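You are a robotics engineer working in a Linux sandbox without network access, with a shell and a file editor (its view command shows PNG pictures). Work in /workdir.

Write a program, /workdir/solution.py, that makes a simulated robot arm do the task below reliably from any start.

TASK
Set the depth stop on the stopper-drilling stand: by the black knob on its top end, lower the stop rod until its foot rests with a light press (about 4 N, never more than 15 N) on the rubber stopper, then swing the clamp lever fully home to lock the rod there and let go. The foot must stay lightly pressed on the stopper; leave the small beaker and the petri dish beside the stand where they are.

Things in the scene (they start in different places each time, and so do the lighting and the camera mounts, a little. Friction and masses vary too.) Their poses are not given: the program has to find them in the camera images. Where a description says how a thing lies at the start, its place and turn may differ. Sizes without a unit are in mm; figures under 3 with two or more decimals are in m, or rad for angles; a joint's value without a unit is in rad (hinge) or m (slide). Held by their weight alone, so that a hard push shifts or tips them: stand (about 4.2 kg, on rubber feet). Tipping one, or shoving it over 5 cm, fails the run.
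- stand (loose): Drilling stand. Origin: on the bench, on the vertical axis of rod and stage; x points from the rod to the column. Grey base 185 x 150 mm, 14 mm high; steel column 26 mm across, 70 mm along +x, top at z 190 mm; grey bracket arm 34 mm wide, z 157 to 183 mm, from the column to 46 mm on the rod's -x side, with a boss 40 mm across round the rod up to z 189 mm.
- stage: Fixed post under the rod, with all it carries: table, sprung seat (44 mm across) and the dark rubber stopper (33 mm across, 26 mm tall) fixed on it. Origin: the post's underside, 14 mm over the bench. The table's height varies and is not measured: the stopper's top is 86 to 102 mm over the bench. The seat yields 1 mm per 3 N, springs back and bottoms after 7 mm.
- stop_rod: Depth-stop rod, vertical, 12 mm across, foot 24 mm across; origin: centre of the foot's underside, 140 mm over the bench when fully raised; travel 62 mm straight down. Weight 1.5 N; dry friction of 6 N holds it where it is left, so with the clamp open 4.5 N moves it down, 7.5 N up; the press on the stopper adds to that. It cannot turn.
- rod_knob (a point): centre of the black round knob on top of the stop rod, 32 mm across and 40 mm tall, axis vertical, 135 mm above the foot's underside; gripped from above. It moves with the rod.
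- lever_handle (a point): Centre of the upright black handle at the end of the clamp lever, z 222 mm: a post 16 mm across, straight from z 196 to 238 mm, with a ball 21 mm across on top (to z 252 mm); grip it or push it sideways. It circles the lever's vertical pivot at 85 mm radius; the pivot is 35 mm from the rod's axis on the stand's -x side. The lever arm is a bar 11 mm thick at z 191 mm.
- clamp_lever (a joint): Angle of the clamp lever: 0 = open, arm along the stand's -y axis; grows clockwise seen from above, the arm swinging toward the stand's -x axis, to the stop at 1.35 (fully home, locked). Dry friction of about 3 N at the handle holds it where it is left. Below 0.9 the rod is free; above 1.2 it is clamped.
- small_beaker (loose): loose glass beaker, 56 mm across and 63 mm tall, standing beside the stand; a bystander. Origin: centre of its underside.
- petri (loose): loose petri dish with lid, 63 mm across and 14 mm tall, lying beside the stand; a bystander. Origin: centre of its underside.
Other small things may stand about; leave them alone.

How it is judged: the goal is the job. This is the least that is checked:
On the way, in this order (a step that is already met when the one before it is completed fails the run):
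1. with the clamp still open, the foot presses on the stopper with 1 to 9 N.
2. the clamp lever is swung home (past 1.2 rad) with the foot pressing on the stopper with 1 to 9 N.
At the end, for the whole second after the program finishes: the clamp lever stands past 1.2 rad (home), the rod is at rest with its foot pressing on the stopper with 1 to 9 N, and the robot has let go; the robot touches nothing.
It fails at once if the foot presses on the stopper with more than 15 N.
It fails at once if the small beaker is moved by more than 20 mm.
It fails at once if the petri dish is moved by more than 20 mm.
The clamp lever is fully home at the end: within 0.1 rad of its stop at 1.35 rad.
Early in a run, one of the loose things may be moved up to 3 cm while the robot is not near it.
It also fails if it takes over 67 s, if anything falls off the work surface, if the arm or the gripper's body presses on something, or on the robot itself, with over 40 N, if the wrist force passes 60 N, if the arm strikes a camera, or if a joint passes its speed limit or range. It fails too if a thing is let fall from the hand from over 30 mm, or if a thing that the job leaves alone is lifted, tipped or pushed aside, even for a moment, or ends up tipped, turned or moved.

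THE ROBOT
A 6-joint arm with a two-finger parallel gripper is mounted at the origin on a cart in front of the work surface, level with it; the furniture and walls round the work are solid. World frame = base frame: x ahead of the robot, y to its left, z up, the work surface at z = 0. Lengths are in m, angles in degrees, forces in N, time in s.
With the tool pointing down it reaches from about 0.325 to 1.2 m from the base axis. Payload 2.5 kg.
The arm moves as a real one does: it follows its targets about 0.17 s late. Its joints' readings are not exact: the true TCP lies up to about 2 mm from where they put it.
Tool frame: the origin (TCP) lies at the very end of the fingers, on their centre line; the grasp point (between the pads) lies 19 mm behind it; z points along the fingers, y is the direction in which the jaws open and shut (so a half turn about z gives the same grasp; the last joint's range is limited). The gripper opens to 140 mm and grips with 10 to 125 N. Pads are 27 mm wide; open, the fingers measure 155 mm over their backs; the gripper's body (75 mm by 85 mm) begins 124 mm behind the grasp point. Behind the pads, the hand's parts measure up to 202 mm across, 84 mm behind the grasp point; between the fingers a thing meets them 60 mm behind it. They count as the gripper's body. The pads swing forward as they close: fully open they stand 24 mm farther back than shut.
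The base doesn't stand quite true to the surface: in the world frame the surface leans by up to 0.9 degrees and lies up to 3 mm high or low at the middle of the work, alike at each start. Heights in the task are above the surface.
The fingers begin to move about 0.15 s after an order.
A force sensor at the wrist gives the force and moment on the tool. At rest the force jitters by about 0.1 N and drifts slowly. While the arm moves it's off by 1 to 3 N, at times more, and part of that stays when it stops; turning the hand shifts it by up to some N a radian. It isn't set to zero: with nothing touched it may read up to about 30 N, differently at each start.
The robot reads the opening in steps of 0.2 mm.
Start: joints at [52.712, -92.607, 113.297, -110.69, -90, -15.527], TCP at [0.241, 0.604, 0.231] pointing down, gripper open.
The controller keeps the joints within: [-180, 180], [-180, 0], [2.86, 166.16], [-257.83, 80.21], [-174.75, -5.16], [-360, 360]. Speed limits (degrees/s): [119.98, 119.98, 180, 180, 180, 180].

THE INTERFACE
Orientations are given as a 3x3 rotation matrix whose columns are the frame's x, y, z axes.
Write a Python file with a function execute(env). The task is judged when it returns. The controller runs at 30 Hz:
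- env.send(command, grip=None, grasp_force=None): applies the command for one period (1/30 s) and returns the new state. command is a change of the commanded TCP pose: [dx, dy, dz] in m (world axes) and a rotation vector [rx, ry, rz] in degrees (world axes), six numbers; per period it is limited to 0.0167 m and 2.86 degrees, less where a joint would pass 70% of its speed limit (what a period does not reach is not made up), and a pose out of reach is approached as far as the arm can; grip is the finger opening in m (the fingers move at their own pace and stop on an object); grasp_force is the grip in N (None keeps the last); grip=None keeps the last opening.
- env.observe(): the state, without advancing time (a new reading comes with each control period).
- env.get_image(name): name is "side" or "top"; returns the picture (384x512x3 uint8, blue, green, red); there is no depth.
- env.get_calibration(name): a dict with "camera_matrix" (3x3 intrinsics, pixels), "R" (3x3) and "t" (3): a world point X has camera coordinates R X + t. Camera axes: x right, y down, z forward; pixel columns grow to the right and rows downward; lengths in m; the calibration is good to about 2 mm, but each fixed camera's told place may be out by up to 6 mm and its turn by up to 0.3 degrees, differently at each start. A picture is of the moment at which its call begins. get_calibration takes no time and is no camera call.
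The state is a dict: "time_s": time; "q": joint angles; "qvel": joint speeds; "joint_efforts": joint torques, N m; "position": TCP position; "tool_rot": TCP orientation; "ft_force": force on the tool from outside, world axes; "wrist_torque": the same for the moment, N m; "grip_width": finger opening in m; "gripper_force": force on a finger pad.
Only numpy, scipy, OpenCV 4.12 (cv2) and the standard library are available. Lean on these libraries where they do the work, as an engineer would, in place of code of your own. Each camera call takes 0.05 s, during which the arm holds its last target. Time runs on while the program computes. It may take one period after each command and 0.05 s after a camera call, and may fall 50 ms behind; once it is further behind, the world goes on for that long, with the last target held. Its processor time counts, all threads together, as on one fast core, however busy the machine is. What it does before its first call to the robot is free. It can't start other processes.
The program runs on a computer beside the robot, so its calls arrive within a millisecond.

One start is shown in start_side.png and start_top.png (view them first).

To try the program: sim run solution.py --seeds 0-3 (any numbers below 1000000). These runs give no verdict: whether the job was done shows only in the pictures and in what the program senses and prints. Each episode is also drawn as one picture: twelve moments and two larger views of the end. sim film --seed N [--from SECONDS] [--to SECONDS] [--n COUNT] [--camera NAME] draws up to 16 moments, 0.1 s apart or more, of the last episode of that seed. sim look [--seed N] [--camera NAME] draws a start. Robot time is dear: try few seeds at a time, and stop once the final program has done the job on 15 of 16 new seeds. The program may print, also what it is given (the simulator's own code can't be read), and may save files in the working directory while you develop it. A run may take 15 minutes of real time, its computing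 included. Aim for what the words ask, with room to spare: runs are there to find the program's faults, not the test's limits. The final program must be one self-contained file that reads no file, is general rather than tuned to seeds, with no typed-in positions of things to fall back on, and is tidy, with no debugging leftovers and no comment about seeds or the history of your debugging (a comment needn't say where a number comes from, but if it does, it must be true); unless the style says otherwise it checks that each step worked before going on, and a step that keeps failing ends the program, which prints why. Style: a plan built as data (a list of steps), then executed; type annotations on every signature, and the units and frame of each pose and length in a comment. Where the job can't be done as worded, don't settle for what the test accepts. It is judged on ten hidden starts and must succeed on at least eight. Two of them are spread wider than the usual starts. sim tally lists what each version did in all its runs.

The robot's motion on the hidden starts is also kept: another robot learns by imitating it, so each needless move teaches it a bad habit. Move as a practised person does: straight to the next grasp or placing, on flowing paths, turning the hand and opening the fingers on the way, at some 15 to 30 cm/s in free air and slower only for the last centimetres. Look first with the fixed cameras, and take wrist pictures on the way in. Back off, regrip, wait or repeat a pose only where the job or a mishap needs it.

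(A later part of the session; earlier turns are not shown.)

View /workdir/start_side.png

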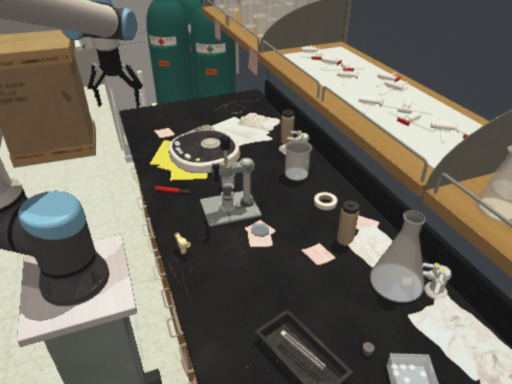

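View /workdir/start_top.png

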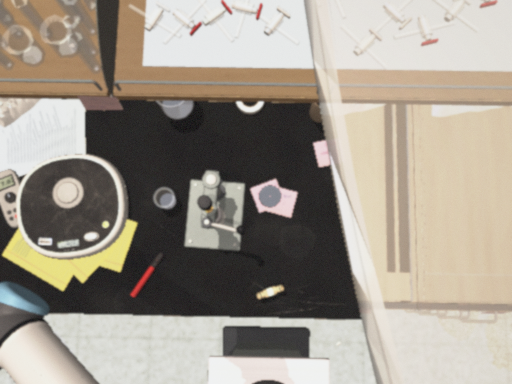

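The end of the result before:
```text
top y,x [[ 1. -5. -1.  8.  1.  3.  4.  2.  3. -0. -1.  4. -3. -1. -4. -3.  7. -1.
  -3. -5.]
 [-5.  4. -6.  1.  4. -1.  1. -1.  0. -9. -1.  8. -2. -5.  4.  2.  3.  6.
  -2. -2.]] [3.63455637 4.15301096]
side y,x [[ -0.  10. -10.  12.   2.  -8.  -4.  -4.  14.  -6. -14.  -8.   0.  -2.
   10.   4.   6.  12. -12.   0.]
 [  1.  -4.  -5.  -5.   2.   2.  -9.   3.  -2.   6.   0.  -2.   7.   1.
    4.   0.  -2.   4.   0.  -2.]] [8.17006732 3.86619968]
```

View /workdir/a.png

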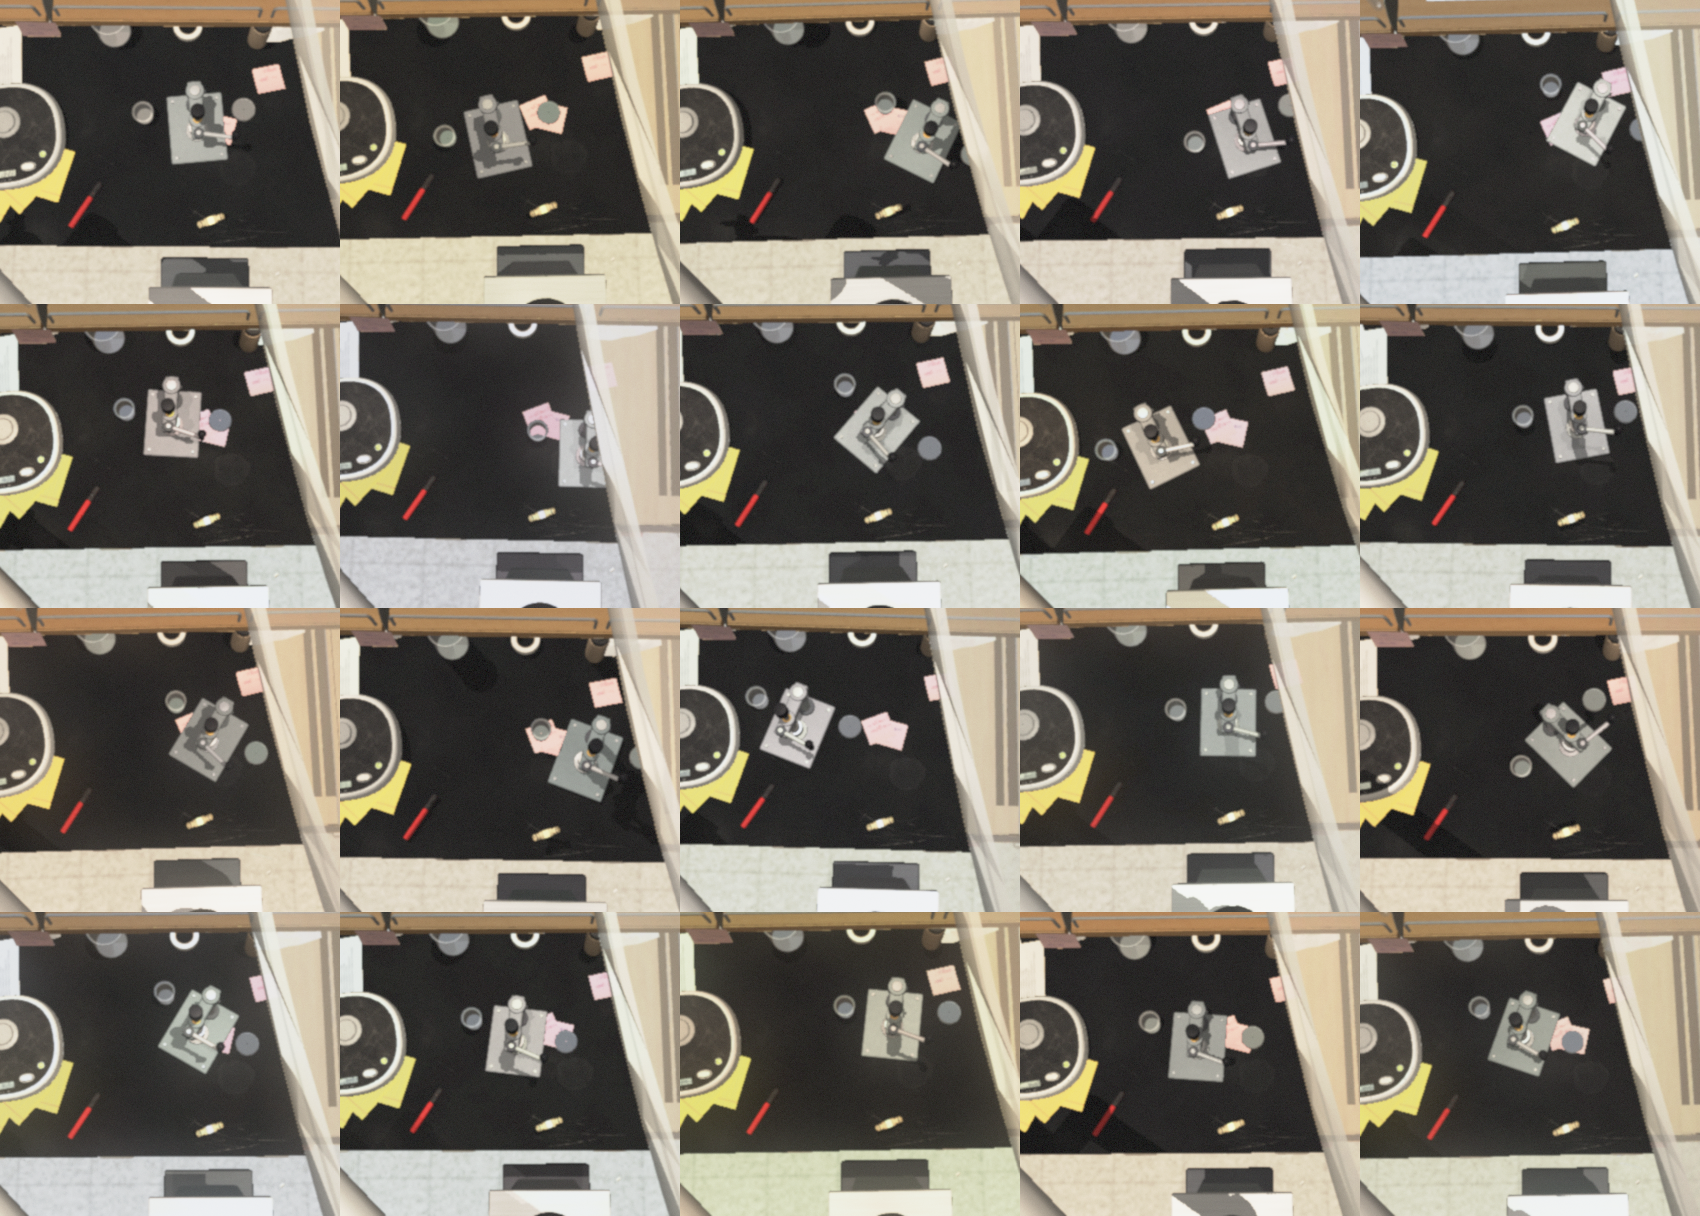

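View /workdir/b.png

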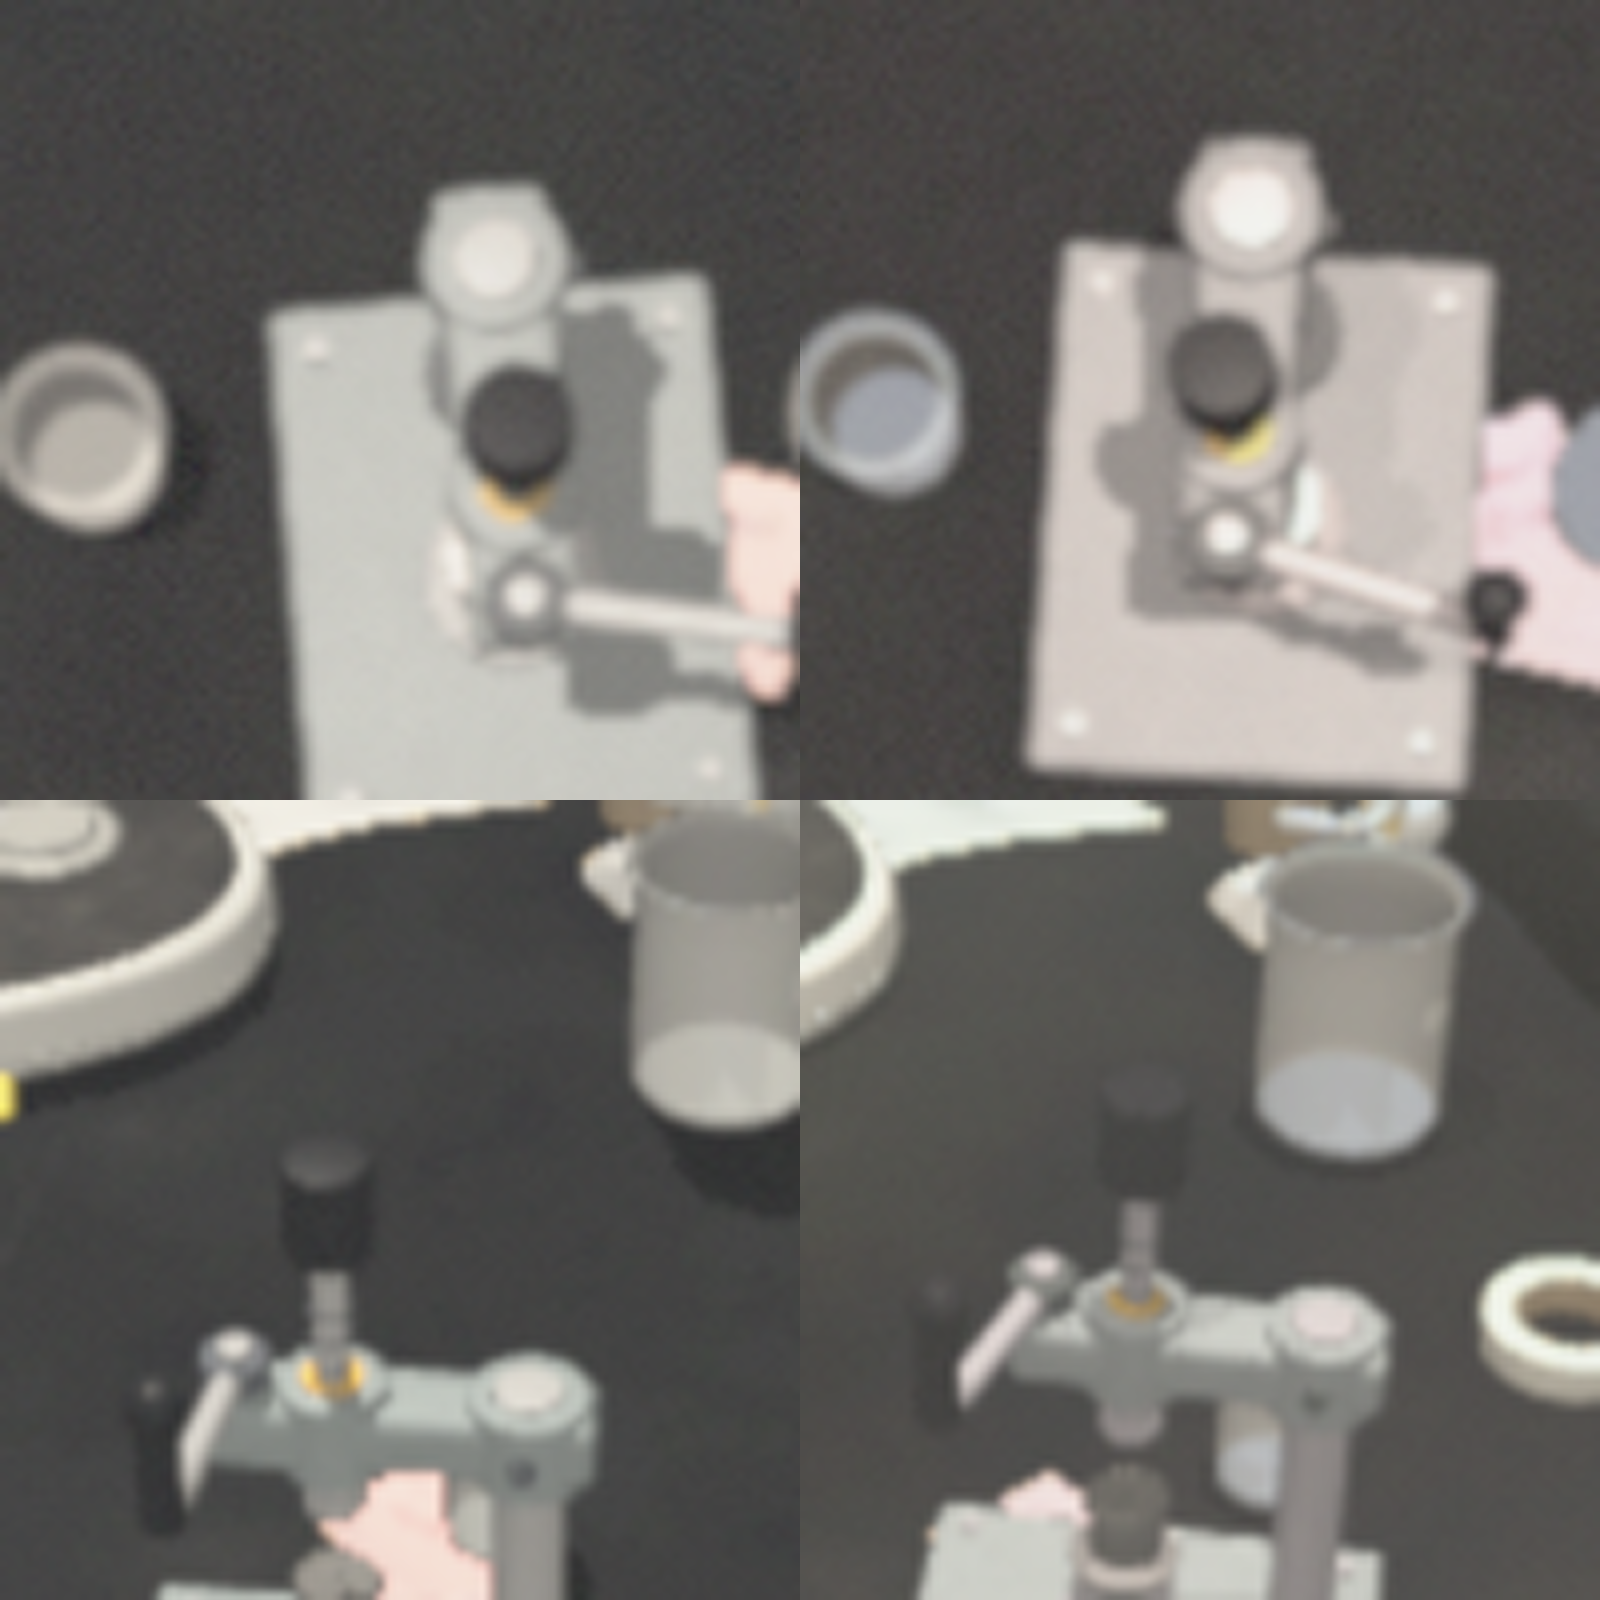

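```bash
cd /workdir; cat > vis.py <<'E'
"""Set the depth stop of the stopper-drilling stand and lock it with the clamp lever.

Units: m, rad, N, s, unless a comment says otherwise.
World frame: the robot's base frame, z up.
Stand frame: origin on the bench under the rod, x toward the column, z up.
"""
from __future__ import annotations

from dataclasses import dataclass, field, replace
from typing import Any, Callable

import cv2
import numpy as np
from scipy.interpolate import BSpline
from scipy.ndimage import maximum_filter
from scipy.optimize import least_squares
from scipy.spatial.transform import Rotation

Array = np.ndarray
UP = np.array([0.0, 0.0, 1.0])

# The stand: lengths and positions in m, stand frame.
BASE_X = (-0.085, 0.100)
BASE_Y = (-0.075, 0.075)
BASE_Z = (0.003, 0.014)
COLUMN_X, COLUMN_RADIUS, COLUMN_TOP = 0.070, 0.013, 0.190
COLLAR_RADIUS, COLLAR_TOP = 0.022, 0.186
ROD_RADIUS = 0.006
KNOB_RADIUS, KNOB_HALF_HEIGHT, KNOB_OVER_FOOT = 0.016, 0.020, 0.135
KNOB_RAISED_Z = 0.275
STOPPER_Z = (0.086, 0.102)
PIVOT_X, PIVOT_SCREW_RADIUS, PIVOT_TOP = -0.035, 0.006, 0.202
LEVER_LENGTH, BAR_RADIUS, BAR_Z = 0.085, 0.0055, 0.191
POST_RADIUS, POST_Z = 0.008, (0.196, 0.238)
BALL_RADIUS, BALL_TOP = 0.0105, 0.252
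LEVER_HOME = 1.35  # rad

# Vision.
SEARCH_CENTRE = (0.60, 0.0)  # m, world: middle of the searched square of bench
SEARCH_CELL, SEARCH_CELLS = 0.005, 200  # m per cell, cells per side
EDGE_CONTRAST = 25.0  # grey levels per pixel at which an edge's score levels off
SEEN_SCORE = 0.25  # least mean edge score of a stand that counts as seen


class StepFailed(Exception):
    """A step did not have its intended result."""


def heading(angle: float) -> Array:
    """Horizontal unit vector at `angle` (rad) from the x axis."""
    return np.array([np.cos(angle), np.sin(angle), 0.0])


@dataclass(frozen=True)
class Stand:
    origin: Array  # m, world
    yaw: float  # rad, about world z
    knob_z: float = KNOB_RAISED_Z  # m, stand frame: the knob's centre
    lever: float = 0.0  # rad, 0 = open

    def axes(self) -> Array:
        """The stand's axes as columns, world frame."""
        return np.column_stack([heading(self.yaw), heading(self.yaw + np.pi / 2), UP])

    def to_world(self, points: Array) -> Array:
        """Stand frame (m) to world (m)."""
        return points @ self.axes().T + self.origin

    def from_world(self, points: Array) -> Array:
        """World (m) to stand frame (m)."""
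        return (points - self.origin) @ self.axes()


def lever_point(angle: float, radius: float, z: float) -> Array:
    """Point (m, stand frame) at `radius` from the pivot of a lever at `angle` (rad)."""
    return np.array([PIVOT_X, 0.0, z]) + radius * heading(-np.pi / 2 - angle)


# An outline is an (n, 2, 3) array of edge samples: a point (m, stand frame) and a tangent
# that has the brighter side on its left as the camera sees it. `eye` is the camera's
# position (m, stand frame).

def line(start: Array, end: Array, count: int) -> Array:
    along = (np.arange(count)[:, None] + 0.5) / count
    tangent = (end - start) / np.linalg.norm(end - start)
    return np.stack([start + along * (end - start), np.tile(tangent, (count, 1))], axis=1)


def disc(centre: Array, radius: float, angles: Array) -> Array:
    return np.array([[centre + radius * heading(a), heading(a + np.pi / 2)] for a in angles])


def cylinder(start: Array, end: Array, radius: float, eye: Array, count: int) -> Array:
    side = np.cross(end - start, eye - start)
    side *= radius / np.linalg.norm(side)
    return np.concatenate([line(start + side, end + side, count),
                           line(end - side, start - side, count)])


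def dark(outline: Array) -> Array:
    return outline * np.array([[1.0], [-1.0]])


def knob_outline(knob_z: float, eye: Array) -> Array:
    near_half = np.arctan2(eye[1], eye[0]) + np.linspace(-1.3, 1.3, 9)
    bottom, top = (knob_z - KNOB_HALF_HEIGHT) * UP, (knob_z + KNOB_HALF_HEIGHT) * UP
    return dark(np.concatenate([disc(bottom, KNOB_RADIUS, near_half),
                                disc(top, KNOB_RADIUS, near_half + np.pi),
                                cylinder(bottom, top, KNOB_RADIUS, eye, 2)]))


def lever_outline(angle: float, eye: Array) -> Array:
    bar = [lever_point(angle, share * LEVER_LENGTH, BAR_Z) for share in (0.2, 0.85)]
    post = [lever_point(angle, LEVER_LENGTH, z) for z in POST_Z]
    return np.concatenate([cylinder(*bar, BAR_RADIUS, eye, 10),
                           dark(cylinder(*post, POST_RADIUS, eye, 5))])


def stand_outline(eye: Array) -> Array:
    """The edges of the stand that show from `eye`."""
    corners = np.array([[BASE_X[i], BASE_Y[j], 0.0] for i, j in ((0, 0), (1, 0), (1, 1), (0, 1))])
    from_above = eye[2] > 2 * np.hypot(eye[0], eye[1])
    ring = np.linspace(0.0, 2 * np.pi, 12, endpoint=False)
    far_half = np.arctan2(-eye[1], -eye[0]) + np.linspace(-1.6, 1.6, 12)
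    column = np.array([COLUMN_X, 0.0, 0.0])
    parts = [disc(column + COLUMN_TOP * UP, COLUMN_RADIUS, ring),
             disc(column + COLLAR_TOP * UP, COLLAR_RADIUS, far_half),
             disc(np.array([PIVOT_X, 0.0, PIVOT_TOP]), PIVOT_SCREW_RADIUS, ring)]
    for a, b in zip(corners, np.roll(corners, -1, axis=0)):
        face_shows = not from_above and np.cross(b - a, eye - a)[2] < 0
        parts += [line(a + z * UP, b + z * UP, 16) for z in (BASE_Z if face_shows else BASE_Z[1:])]
    if from_above:
        parts.append(knob_outline(KNOB_RAISED_Z, eye))
    else:
        parts.append(cylinder(column + 0.07 * UP, column + 0.14 * UP, COLUMN_RADIUS, eye, 10))
        parts.append(cylinder(0.205 * UP, 0.235 * UP, ROD_RADIUS, eye, 6))
    return np.concatenate(parts)


class View:
    """One picture of a fixed camera, with its calibration."""

    def __init__(self, env: Any, name: str) -> None:
        calibration = env.get_calibration(name)
        rotation, translation = calibration["R"], calibration["t"]
        self.name = name
        self.eye = -rotation.T @ translation  # m, world
        self.matrix = calibration["camera_matrix"] @ np.column_stack([rotation, translation])
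        self.grey = cv2.cvtColor(env.get_image(name), cv2.COLOR_BGR2GRAY).astype(np.float32)
        self.gradient = cv2.merge([cv2.Scharr(self.grey, -1, dx, 1 - dx, scale=1 / 32)
                                   for dx in (1, 0)])

    def project(self, points: Array) -> Array:
        """World points (m) to pixels."""
        rays = points @ self.matrix[:, :3].T + self.matrix[:, 3]
        return rays[..., :2] / rays[..., 2:]

    def score(self, stand: Stand, outline: Array, shifts: Array) -> Array:
        """How well (0 to 1) the outline lies on edges, for each of the (m, 2) pixel shifts."""
        pixels = self.project(stand.to_world(outline[:, 0]))
        tangents = self.project(stand.to_world(outline[:, 0] + 1e-3 * outline[:, 1])) - pixels
        tangents /= np.linalg.norm(tangents, axis=1, keepdims=True)
        tu, tv = tangents.T.astype(np.float32)
        samples = shifts.astype(np.float32)[:, None] + pixels.astype(np.float32)
        gu, gv = cv2.split(cv2.remap(self.gradient, samples, None, cv2.INTER_LINEAR))
        across, along = gu * tv - gv * tu, np.abs(gu * tu + gv * tv)
        strength = np.tanh(np.maximum(np.abs(across) - along, 0) / EDGE_CONTRAST)
        return np.where(across > 0, strength, 0.3 * strength).mean(axis=1)

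    def base_votes(self, yaw: float) -> Array:
        """Evidence for the base plate, turned by `yaw` (rad), centred on each search cell."""
        plan_view = cv2.warpPerspective(
            self.grey, self.matrix @ search_grid(yaw), (SEARCH_CELLS, SEARCH_CELLS),
            flags=cv2.INTER_LINEAR | cv2.WARP_INVERSE_MAP, borderMode=cv2.BORDER_REPLICATE)
        gx, gy = (cv2.Sobel(plan_view, -1, dx, 1 - dx, scale=1 / 8) for dx in (1, 0))
        length, width = (round(np.ptp(span) / SEARCH_CELL) for span in (BASE_X, BASE_Y))
        votes = np.zeros_like(plan_view)
        for across, along, window, reach, axis in ((gx, gy, (1, width), length // 2, 1),
                                                   (gy, gx, (length, 1), width // 2, 0)):
            for sign in (1, -1):
                edges = np.clip((sign * across - 2 * np.abs(along)) / EDGE_CONTRAST, 0, 1)
                votes += np.roll(cv2.blur(edges, window), sign * reach, axis)
        return cv2.dilate(votes, np.ones((3, 3), np.uint8))


def search_grid(yaw: float) -> Array:
    """Matrix from a search cell (column, row, 1) to its homogeneous world point (m)."""
    steps = SEARCH_CELL * np.column_stack([heading(yaw), heading(yaw + np.pi / 2)])
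    corner = np.array([*SEARCH_CENTRE, BASE_Z[1]]) - steps.sum(axis=1) * SEARCH_CELLS / 2
    return np.vstack([np.column_stack([steps, corner]), [0.0, 0.0, 1.0]])


def guess_stands(views: list[View], count: int = 3) -> list[Stand]:
    """Rough poses at the `count` likeliest base plates, each both ways round."""
    peaks = []
    for yaw in np.radians(np.arange(-90, 90, 6)):
        votes = sum(view.base_votes(yaw) for view in views)
        _, vote, _, cell = cv2.minMaxLoc(cv2.blur(votes, (3, 3)))
        peaks.append((vote, yaw, (search_grid(yaw) @ [*cell, 1.0])[:3]))
    kept: list[tuple[float, Array]] = []
    for _, yaw, centre in sorted(peaks, reverse=True):
        if all(np.linalg.norm(centre - c) > 0.02 or abs(np.sin(yaw - y)) > 0.15 for y, c in kept):
            kept.append((yaw, centre))
    return [Stand(centre - np.mean(BASE_X) * heading(turn) - BASE_Z[1] * UP, turn)
            for yaw, centre in kept[:count] for turn in (yaw, yaw - np.copysign(np.pi, yaw))]


@dataclass(frozen=True)
class Match:
    score: float  # 0 to 1
    yaw: float  # rad, about world z
    shift: Array  # pixels, from where the stand was expected to where it shows


def match_stand(view: View, stand: Stand, shift: Array, pixel_step: float, yaw_step: float) -> Match:
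    """Best fit of the stand's outline on a grid of shifts (pixels) and turns (rad)."""
    outline = stand_outline(stand.from_world(view.eye))
    shifts = shift + pixel_step * np.mgrid[-6:7, -6:7].reshape(2, -1).T
    yaws = stand.yaw + yaw_step * np.arange(-3, 4)
    scores = np.array([view.score(replace(stand, yaw=yaw), outline, shifts) for yaw in yaws])
    i, j = np.unravel_index(scores.argmax(), scores.shape)
    return Match(float(scores[i, j]), float(yaws[i]), shifts[j])


def locate_stand(views: list[View], biases: dict[str, Array]) -> tuple[Stand, dict[str, Array]]:
    """The stand's pose, and its leftover shift (pixels) in each camera that sees it.

    `biases` are the cameras' shifts (pixels) as far as they are known already.
    """
    guesses = guess_stands(views)
    rough = [[match_stand(view, guess, np.zeros(2), 1.0, 0.03) for view in views]
             for guess in guesses]
    best = int(np.argmax([sum(match.score ** 2 for match in matches) for matches in rough]))
    guess = guesses[best]
    fine = [match_stand(view, replace(guess, yaw=match.yaw), match.shift, 0.25, 0.008)
            for view, match in zip(views, rough[best])]
    print('scores', np.round([[m.score for m in r] for r in rough],2).tolist(), [(round(m.score,2), round(m.yaw,3)) for m in fine]) #DBG
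    seen = [(view, match) for view, match in zip(views, fine) if match.score > SEEN_SCORE]
    if not seen:
        raise StepFailed("the stand is not to be seen")
    middle = guess.origin + 0.1 * UP  # m, world

    def leftovers(move: Array) -> dict[str, Array]:
        return {view.name: view.project(middle) + match.shift - view.project(middle + [*move, 0.0])
                for view, match in seen}

    def residuals(move: Array) -> Array:
        return np.concatenate([left - biases.get(name, 0.0)
                               for name, left in leftovers(move).items()])

    move = least_squares(residuals, np.zeros(2), method="lm").x  # m, world
    yaw = np.average([match.yaw for _, match in seen],
                     weights=[match.score ** 2 for _, match in seen])
    return Stand(guess.origin + [*move, 0.0], float(yaw)), leftovers(move)


def measure_knob(view: View, stand: Stand, bias: Array) -> float:
    """Height (m, stand frame) of the knob's centre, from where it hides the bright rod."""
    eye = stand.from_world(view.eye)
    rim = np.arctan2(eye[1], eye[0]) + np.linspace(-0.2, 0.2, 3)
    heights = np.arange(STOPPER_Z[1] + KNOB_OVER_FOOT, KNOB_RAISED_Z + 0.006, 0.001)
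    scores = [view.score(stand, dark(disc((z - KNOB_HALF_HEIGHT) * UP, KNOB_RADIUS, rim)), bias[None])[0]
              + view.score(stand, knob_outline(z, eye), bias[None])[0] for z in heights]
    return float(heights[np.argmax(scores)])


def measure_lever(views: list[View], stand: Stand, biases: dict[str, Array]) -> float:
    """The lever's angle (rad)."""
    angles = np.arange(-0.06, LEVER_HOME + 0.1, 0.03)
    scores = [sum(view.score(stand, lever_outline(angle, stand.from_world(view.eye)),
                             biases[view.name][None])[0] for view in views if view.name in biases)
              for angle in angles]
    return float(angles[np.argmax(scores)])
E
cat > tv.py <<'E'
import pickle,time,sys,importlib,numpy as np,cv2
V=importlib.import_module(sys.argv[1]); names=sys.argv[2].split(',')
class Env:
    def __init__(s,o): s.o=o
    def get_image(s,n): return s.o[n][0]
    def get_calibration(s,n): return s.o[n+'c']
T={n:[] for n in names}
for s in range(20):
    o=pickle.load(open(f'd/{s}.pkl','rb'));t=time.process_time()
    vs=[V.View(Env(o),n) for n in names]
    st,b=V.locate_stand(vs,{});t1=time.process_time()
    k=V.measure_knob(vs[-1],st,b['side']);l=V.measure_lever(vs,st,b)
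    print(s,st.origin.round(4),round(st.yaw,3),{n:x.round(1) for n,x in b.items()},round(k,4),round(l,2),'t',round(t1-t,2),round(time.process_time()-t1,2))
    for v in vs:
        e=st.from_world(v.eye);c=v.project(st.origin+.14*V.UP).astype(int)-55
        im=cv2.resize((255*(o[v.name][0][c[1]:c[1]+110,c[0]:c[0]+110]/255)**.7).astype(np.uint8),None,fx=5,fy=5,interpolation=cv2.INTER_CUBIC)
        for ol,col in((V.stand_outline(e),(0,0,255)),(V.knob_outline(k,e),(0,255,0)),(V.lever_outline(l,e),(255,100,0))):
            for p in v.project(st.to_world(ol[:,0]))+b.get(v.name,0): cv2.circle(im,tuple(np.round((p-c)*5+2).astype(int).tolist()),1,col,-1)
        T[v.name].append(im)
for n in names: cv2.imwrite(f'o_{n}.png',np.vstack([np.hstack(T[n][i:i+3]) for i in (0,3,6)]))
E
python3 tv.py vis top,side
```

View /workdir/o_top.png

View /workdir/o_side.png

```text
scores [[0.66, 0.64], [0.43, 0.4], [0.28, 0.3], [0.29, 0.33], [0.21, 0.2], [0.19, 0.27]] [(0.67, 0.097), (0.66, 0.083)]
0 [0.5602 0.0353 0.    ] 0.09 {'top': array([ 0. , -1.1]), 'side': array([-1.3,  0.8])} 0.275 0.18 t 0.11 0.03
scores [[0.64, 0.6], [0.4, 0.42], [0.23, 0.3], [0.23, 0.33], [0.21, 0.22], [0.22, 0.29]] [(0.64, 0.201), (0.61, 0.203)]
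1 [0.5015 0.119  0.    ] 0.202 {'top': array([-1.2,  1.2]), 'side': array([2. , 1.9])} 0.266 0.06 t 0.11 0.03
scores [[0.61, 0.63], [0.35, 0.43], [0.23, 0.23], [0.23, 0.23], [0.42, 0.51], [0.23, 0.29]] [(0.61, -0.494), (0.64, -0.486)]
2 [ 0.5059 -0.0965  0.    ] -0.489 {'top': array([ 0.2, -0.4]), 'side': array([-0.5, -0.1])} 0.268 0.12 t 0.1 0.03
scores [[0.7, 0.63], [0.4, 0.46], [0.25, 0.3], [0.25, 0.31], [0.46, 0.52], [0.26, 0.4]] [(0.73, 0.292), (0.64, 0.29)]
3 [ 0.5128 -0.0523  0.    ] 0.291 {'top': array([-0.2,  0.2]), 'side': array([0.3, 0.3])} 0.266 0.24 t 0.1 0.03
scores [[0.66, 0.62], [0.42, 0.47], [0.25, 0.23], [0.26, 0.23], [0.37, 0.41], [0.25, 0.28]] [(0.67, -0.516), (0.63, -0.516)]
4 [ 0.5769 -0.064   0.    ] -0.516 {'top': array([-0.9,  0.6]), 'side': array([1. , 1.1])} 0.265 0.27 t 0.1 0.03
scores [[0.7, 0.65], [0.43, 0.43], [0.24, 0.26], [0.27, 0.27], [0.48, 0.55], [0.28, 0.34]] [(0.7, -0.075), (0.68, -0.075)]
5 [0.5788 0.0874 0.    ] -0.075 {'top': array([ 0.3, -0.2]), 'side': array([-0.3, -0.5])} 0.263 0.24 t 0.1 0.03
scores [[0.39, 0.64], [0.23, 0.44], [0.2, 0.22], [0.22, 0.23], [0.2, 0.21], [0.19, 0.28]] [(0.4, -0.024), (0.65, -0.008)]
6 [ 0.4833 -0.123   0.    ] -0.012 {'top': array([0.3, 0.5]), 'side': array([ 0.4, -0.8])} 0.263 -0.06 t 0.1 0.03
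scores [[0.7, 0.61], [0.44, 0.45], [0.24, 0.25], [0.27, 0.24], [0.48, 0.49], [0.29, 0.33]] [(0.72, -0.711), (0.63, -0.719)]
7 [0.5439 0.0024 0.    ] -0.715 {'top': array([ 0.2, -0.9]), 'side': array([-1.2,  0.2])} 0.269 0.15 t 0.1 0.03
scores [[0.72, 0.59], [0.46, 0.41], [0.28, 0.26], [0.28, 0.27], [0.18, 0.07], [0.18, 0.05]] [(0.77, 0.435), (0.59, 0.427)]
8 [0.5221 0.1614 0.    ] 0.432 {'top': array([-0.5,  0.3]), 'side': array([0.7, 0.9])} 0.272 0.24 t 0.1 0.03
scores [[0.7, 0.6], [0.45, 0.4], [0.24, 0.27], [0.25, 0.27], [0.44, 0.48], [0.27, 0.32]] [(0.72, 0.193), (0.63, 0.195)]
9 [ 0.5691 -0.0139  0.    ] 0.194 {'top': array([ 0.3, -1.9]), 'side': array([-2.3,  0.8])} 0.264 0.3 t 0.1 0.03
scores [[0.6, 0.57], [0.38, 0.39], [0.27, 0.2], [0.25, 0.2], [0.17, 0.18], [0.18, 0.19]] [(0.62, -0.562), (0.57, -0.562)]
10 [ 0.5345 -0.0262  0.    ] -0.562 {'top': array([ 0.3, -0.5]), 'side': array([-0.6, -0.3])} 0.268 0.24 t 0.1 0.03
scores [[0.7, 0.64], [0.38, 0.36], [0.25, 0.23], [0.24, 0.23], [0.21, 0.2], [0.2, 0.27]] [(0.7, -0.344), (0.65, -0.328)]
11 [ 0.5058 -0.104   0.    ] -0.337 {'top': array([-0.2,  1.5]), 'side': array([ 1.8, -0.5])} 0.275 0.03 t 0.1 0.03
scores [[0.67, 0.65], [0.43, 0.49], [0.25, 0.29], [0.27, 0.26], [0.52, 0.56], [0.33, 0.43]] [(0.68, -0.352), (0.67, -0.344)]
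12 [0.5672 0.2383 0.    ] -0.348 {'top': array([ 0.2, -1.1]), 'side': array([-1.5,  0.5])} 0.275 0.12 t 0.1 0.03
scores [[0.71, 0.71], [0.43, 0.43], [0.26, 0.31], [0.24, 0.29], [0.47, 0.62], [0.3, 0.38]] [(0.72, -0.038), (0.72, -0.038)]
13 [0.5683 0.0019 0.    ] -0.038 {'top': array([-0.2, -1. ]), 'side': array([-1. ,  1.1])} 0.272 0.24 t 0.1 0.03
scores [[0.68, 0.61], [0.44, 0.49], [0.22, 0.04], [0.21, 0.04], [0.24, 0.23], [0.24, 0.22]] [(0.7, 0.794), (0.62, 0.792)]
14 [ 0.5462 -0.0089  0.    ] 0.793 {'top': array([-1.2,  0.1]), 'side': array([0.6, 2.2])} 0.265 0.12 t 0.1 0.03
scores [[0.68, 0.64], [0.4, 0.45], [0.23, 0.24], [0.28, 0.22], [0.19, 0.06], [0.19, 0.04]] [(0.69, -0.532), (0.66, -0.538)]
15 [0.5755 0.0307 0.    ] -0.534 {'top': array([-0.7, -0.1]), 'side': array([0.3, 1.4])} 0.264 -0.03 t 0.1 0.03
scores [[0.69, 0.69], [0.41, 0.42], [0.25, 0.28], [0.29, 0.26], [0.21, 0.22], [0.2, 0.3]] [(0.72, -0.127), (0.69, -0.105)]
16 [0.5382 0.0805 0.    ] -0.116 {'top': array([-0.1,  0.7]), 'side': array([ 0.9, -0.1])} 0.267 0.27 t 0.1 0.03
scores [[0.68, 0.71], [0.44, 0.46], [0.26, 0.3], [0.27, 0.3], [0.2, 0.1], [0.19, 0.1]] [(0.71, -0.121), (0.72, -0.121)]
17 [ 0.5702 -0.0168  0.    ] -0.121 {'top': array([-1.2,  0.4]), 'side': array([0.9, 2. ])} 0.263 0.27 t 0.1 0.03
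scores [[0.56, 0.64], [0.37, 0.39], [0.24, 0.27], [0.26, 0.28], [0.21, 0.21], [0.2, 0.28]] [(0.59, -0.083), (0.66, -0.081)]
18 [0.5326 0.092  0.    ] -0.082 {'top': array([ 0.3, -0.4]), 'side': array([-0.6, -0.4])} 0.264 0.27 t 0.1 0.03
scores [[0.61, 0.61], [0.36, 0.39], [0.22, 0.23], [0.25, 0.22], [0.48, 0.49], [0.23, 0.32]] [(0.62, -0.336), (0.63, -0.328)]
19 [0.5691 0.1165 0.    ] -0.332 {'top': array([-0.5, -0.1]), 'side': array([0.1, 1.2])} 0.268 0.24 t 0.1 0.03
```

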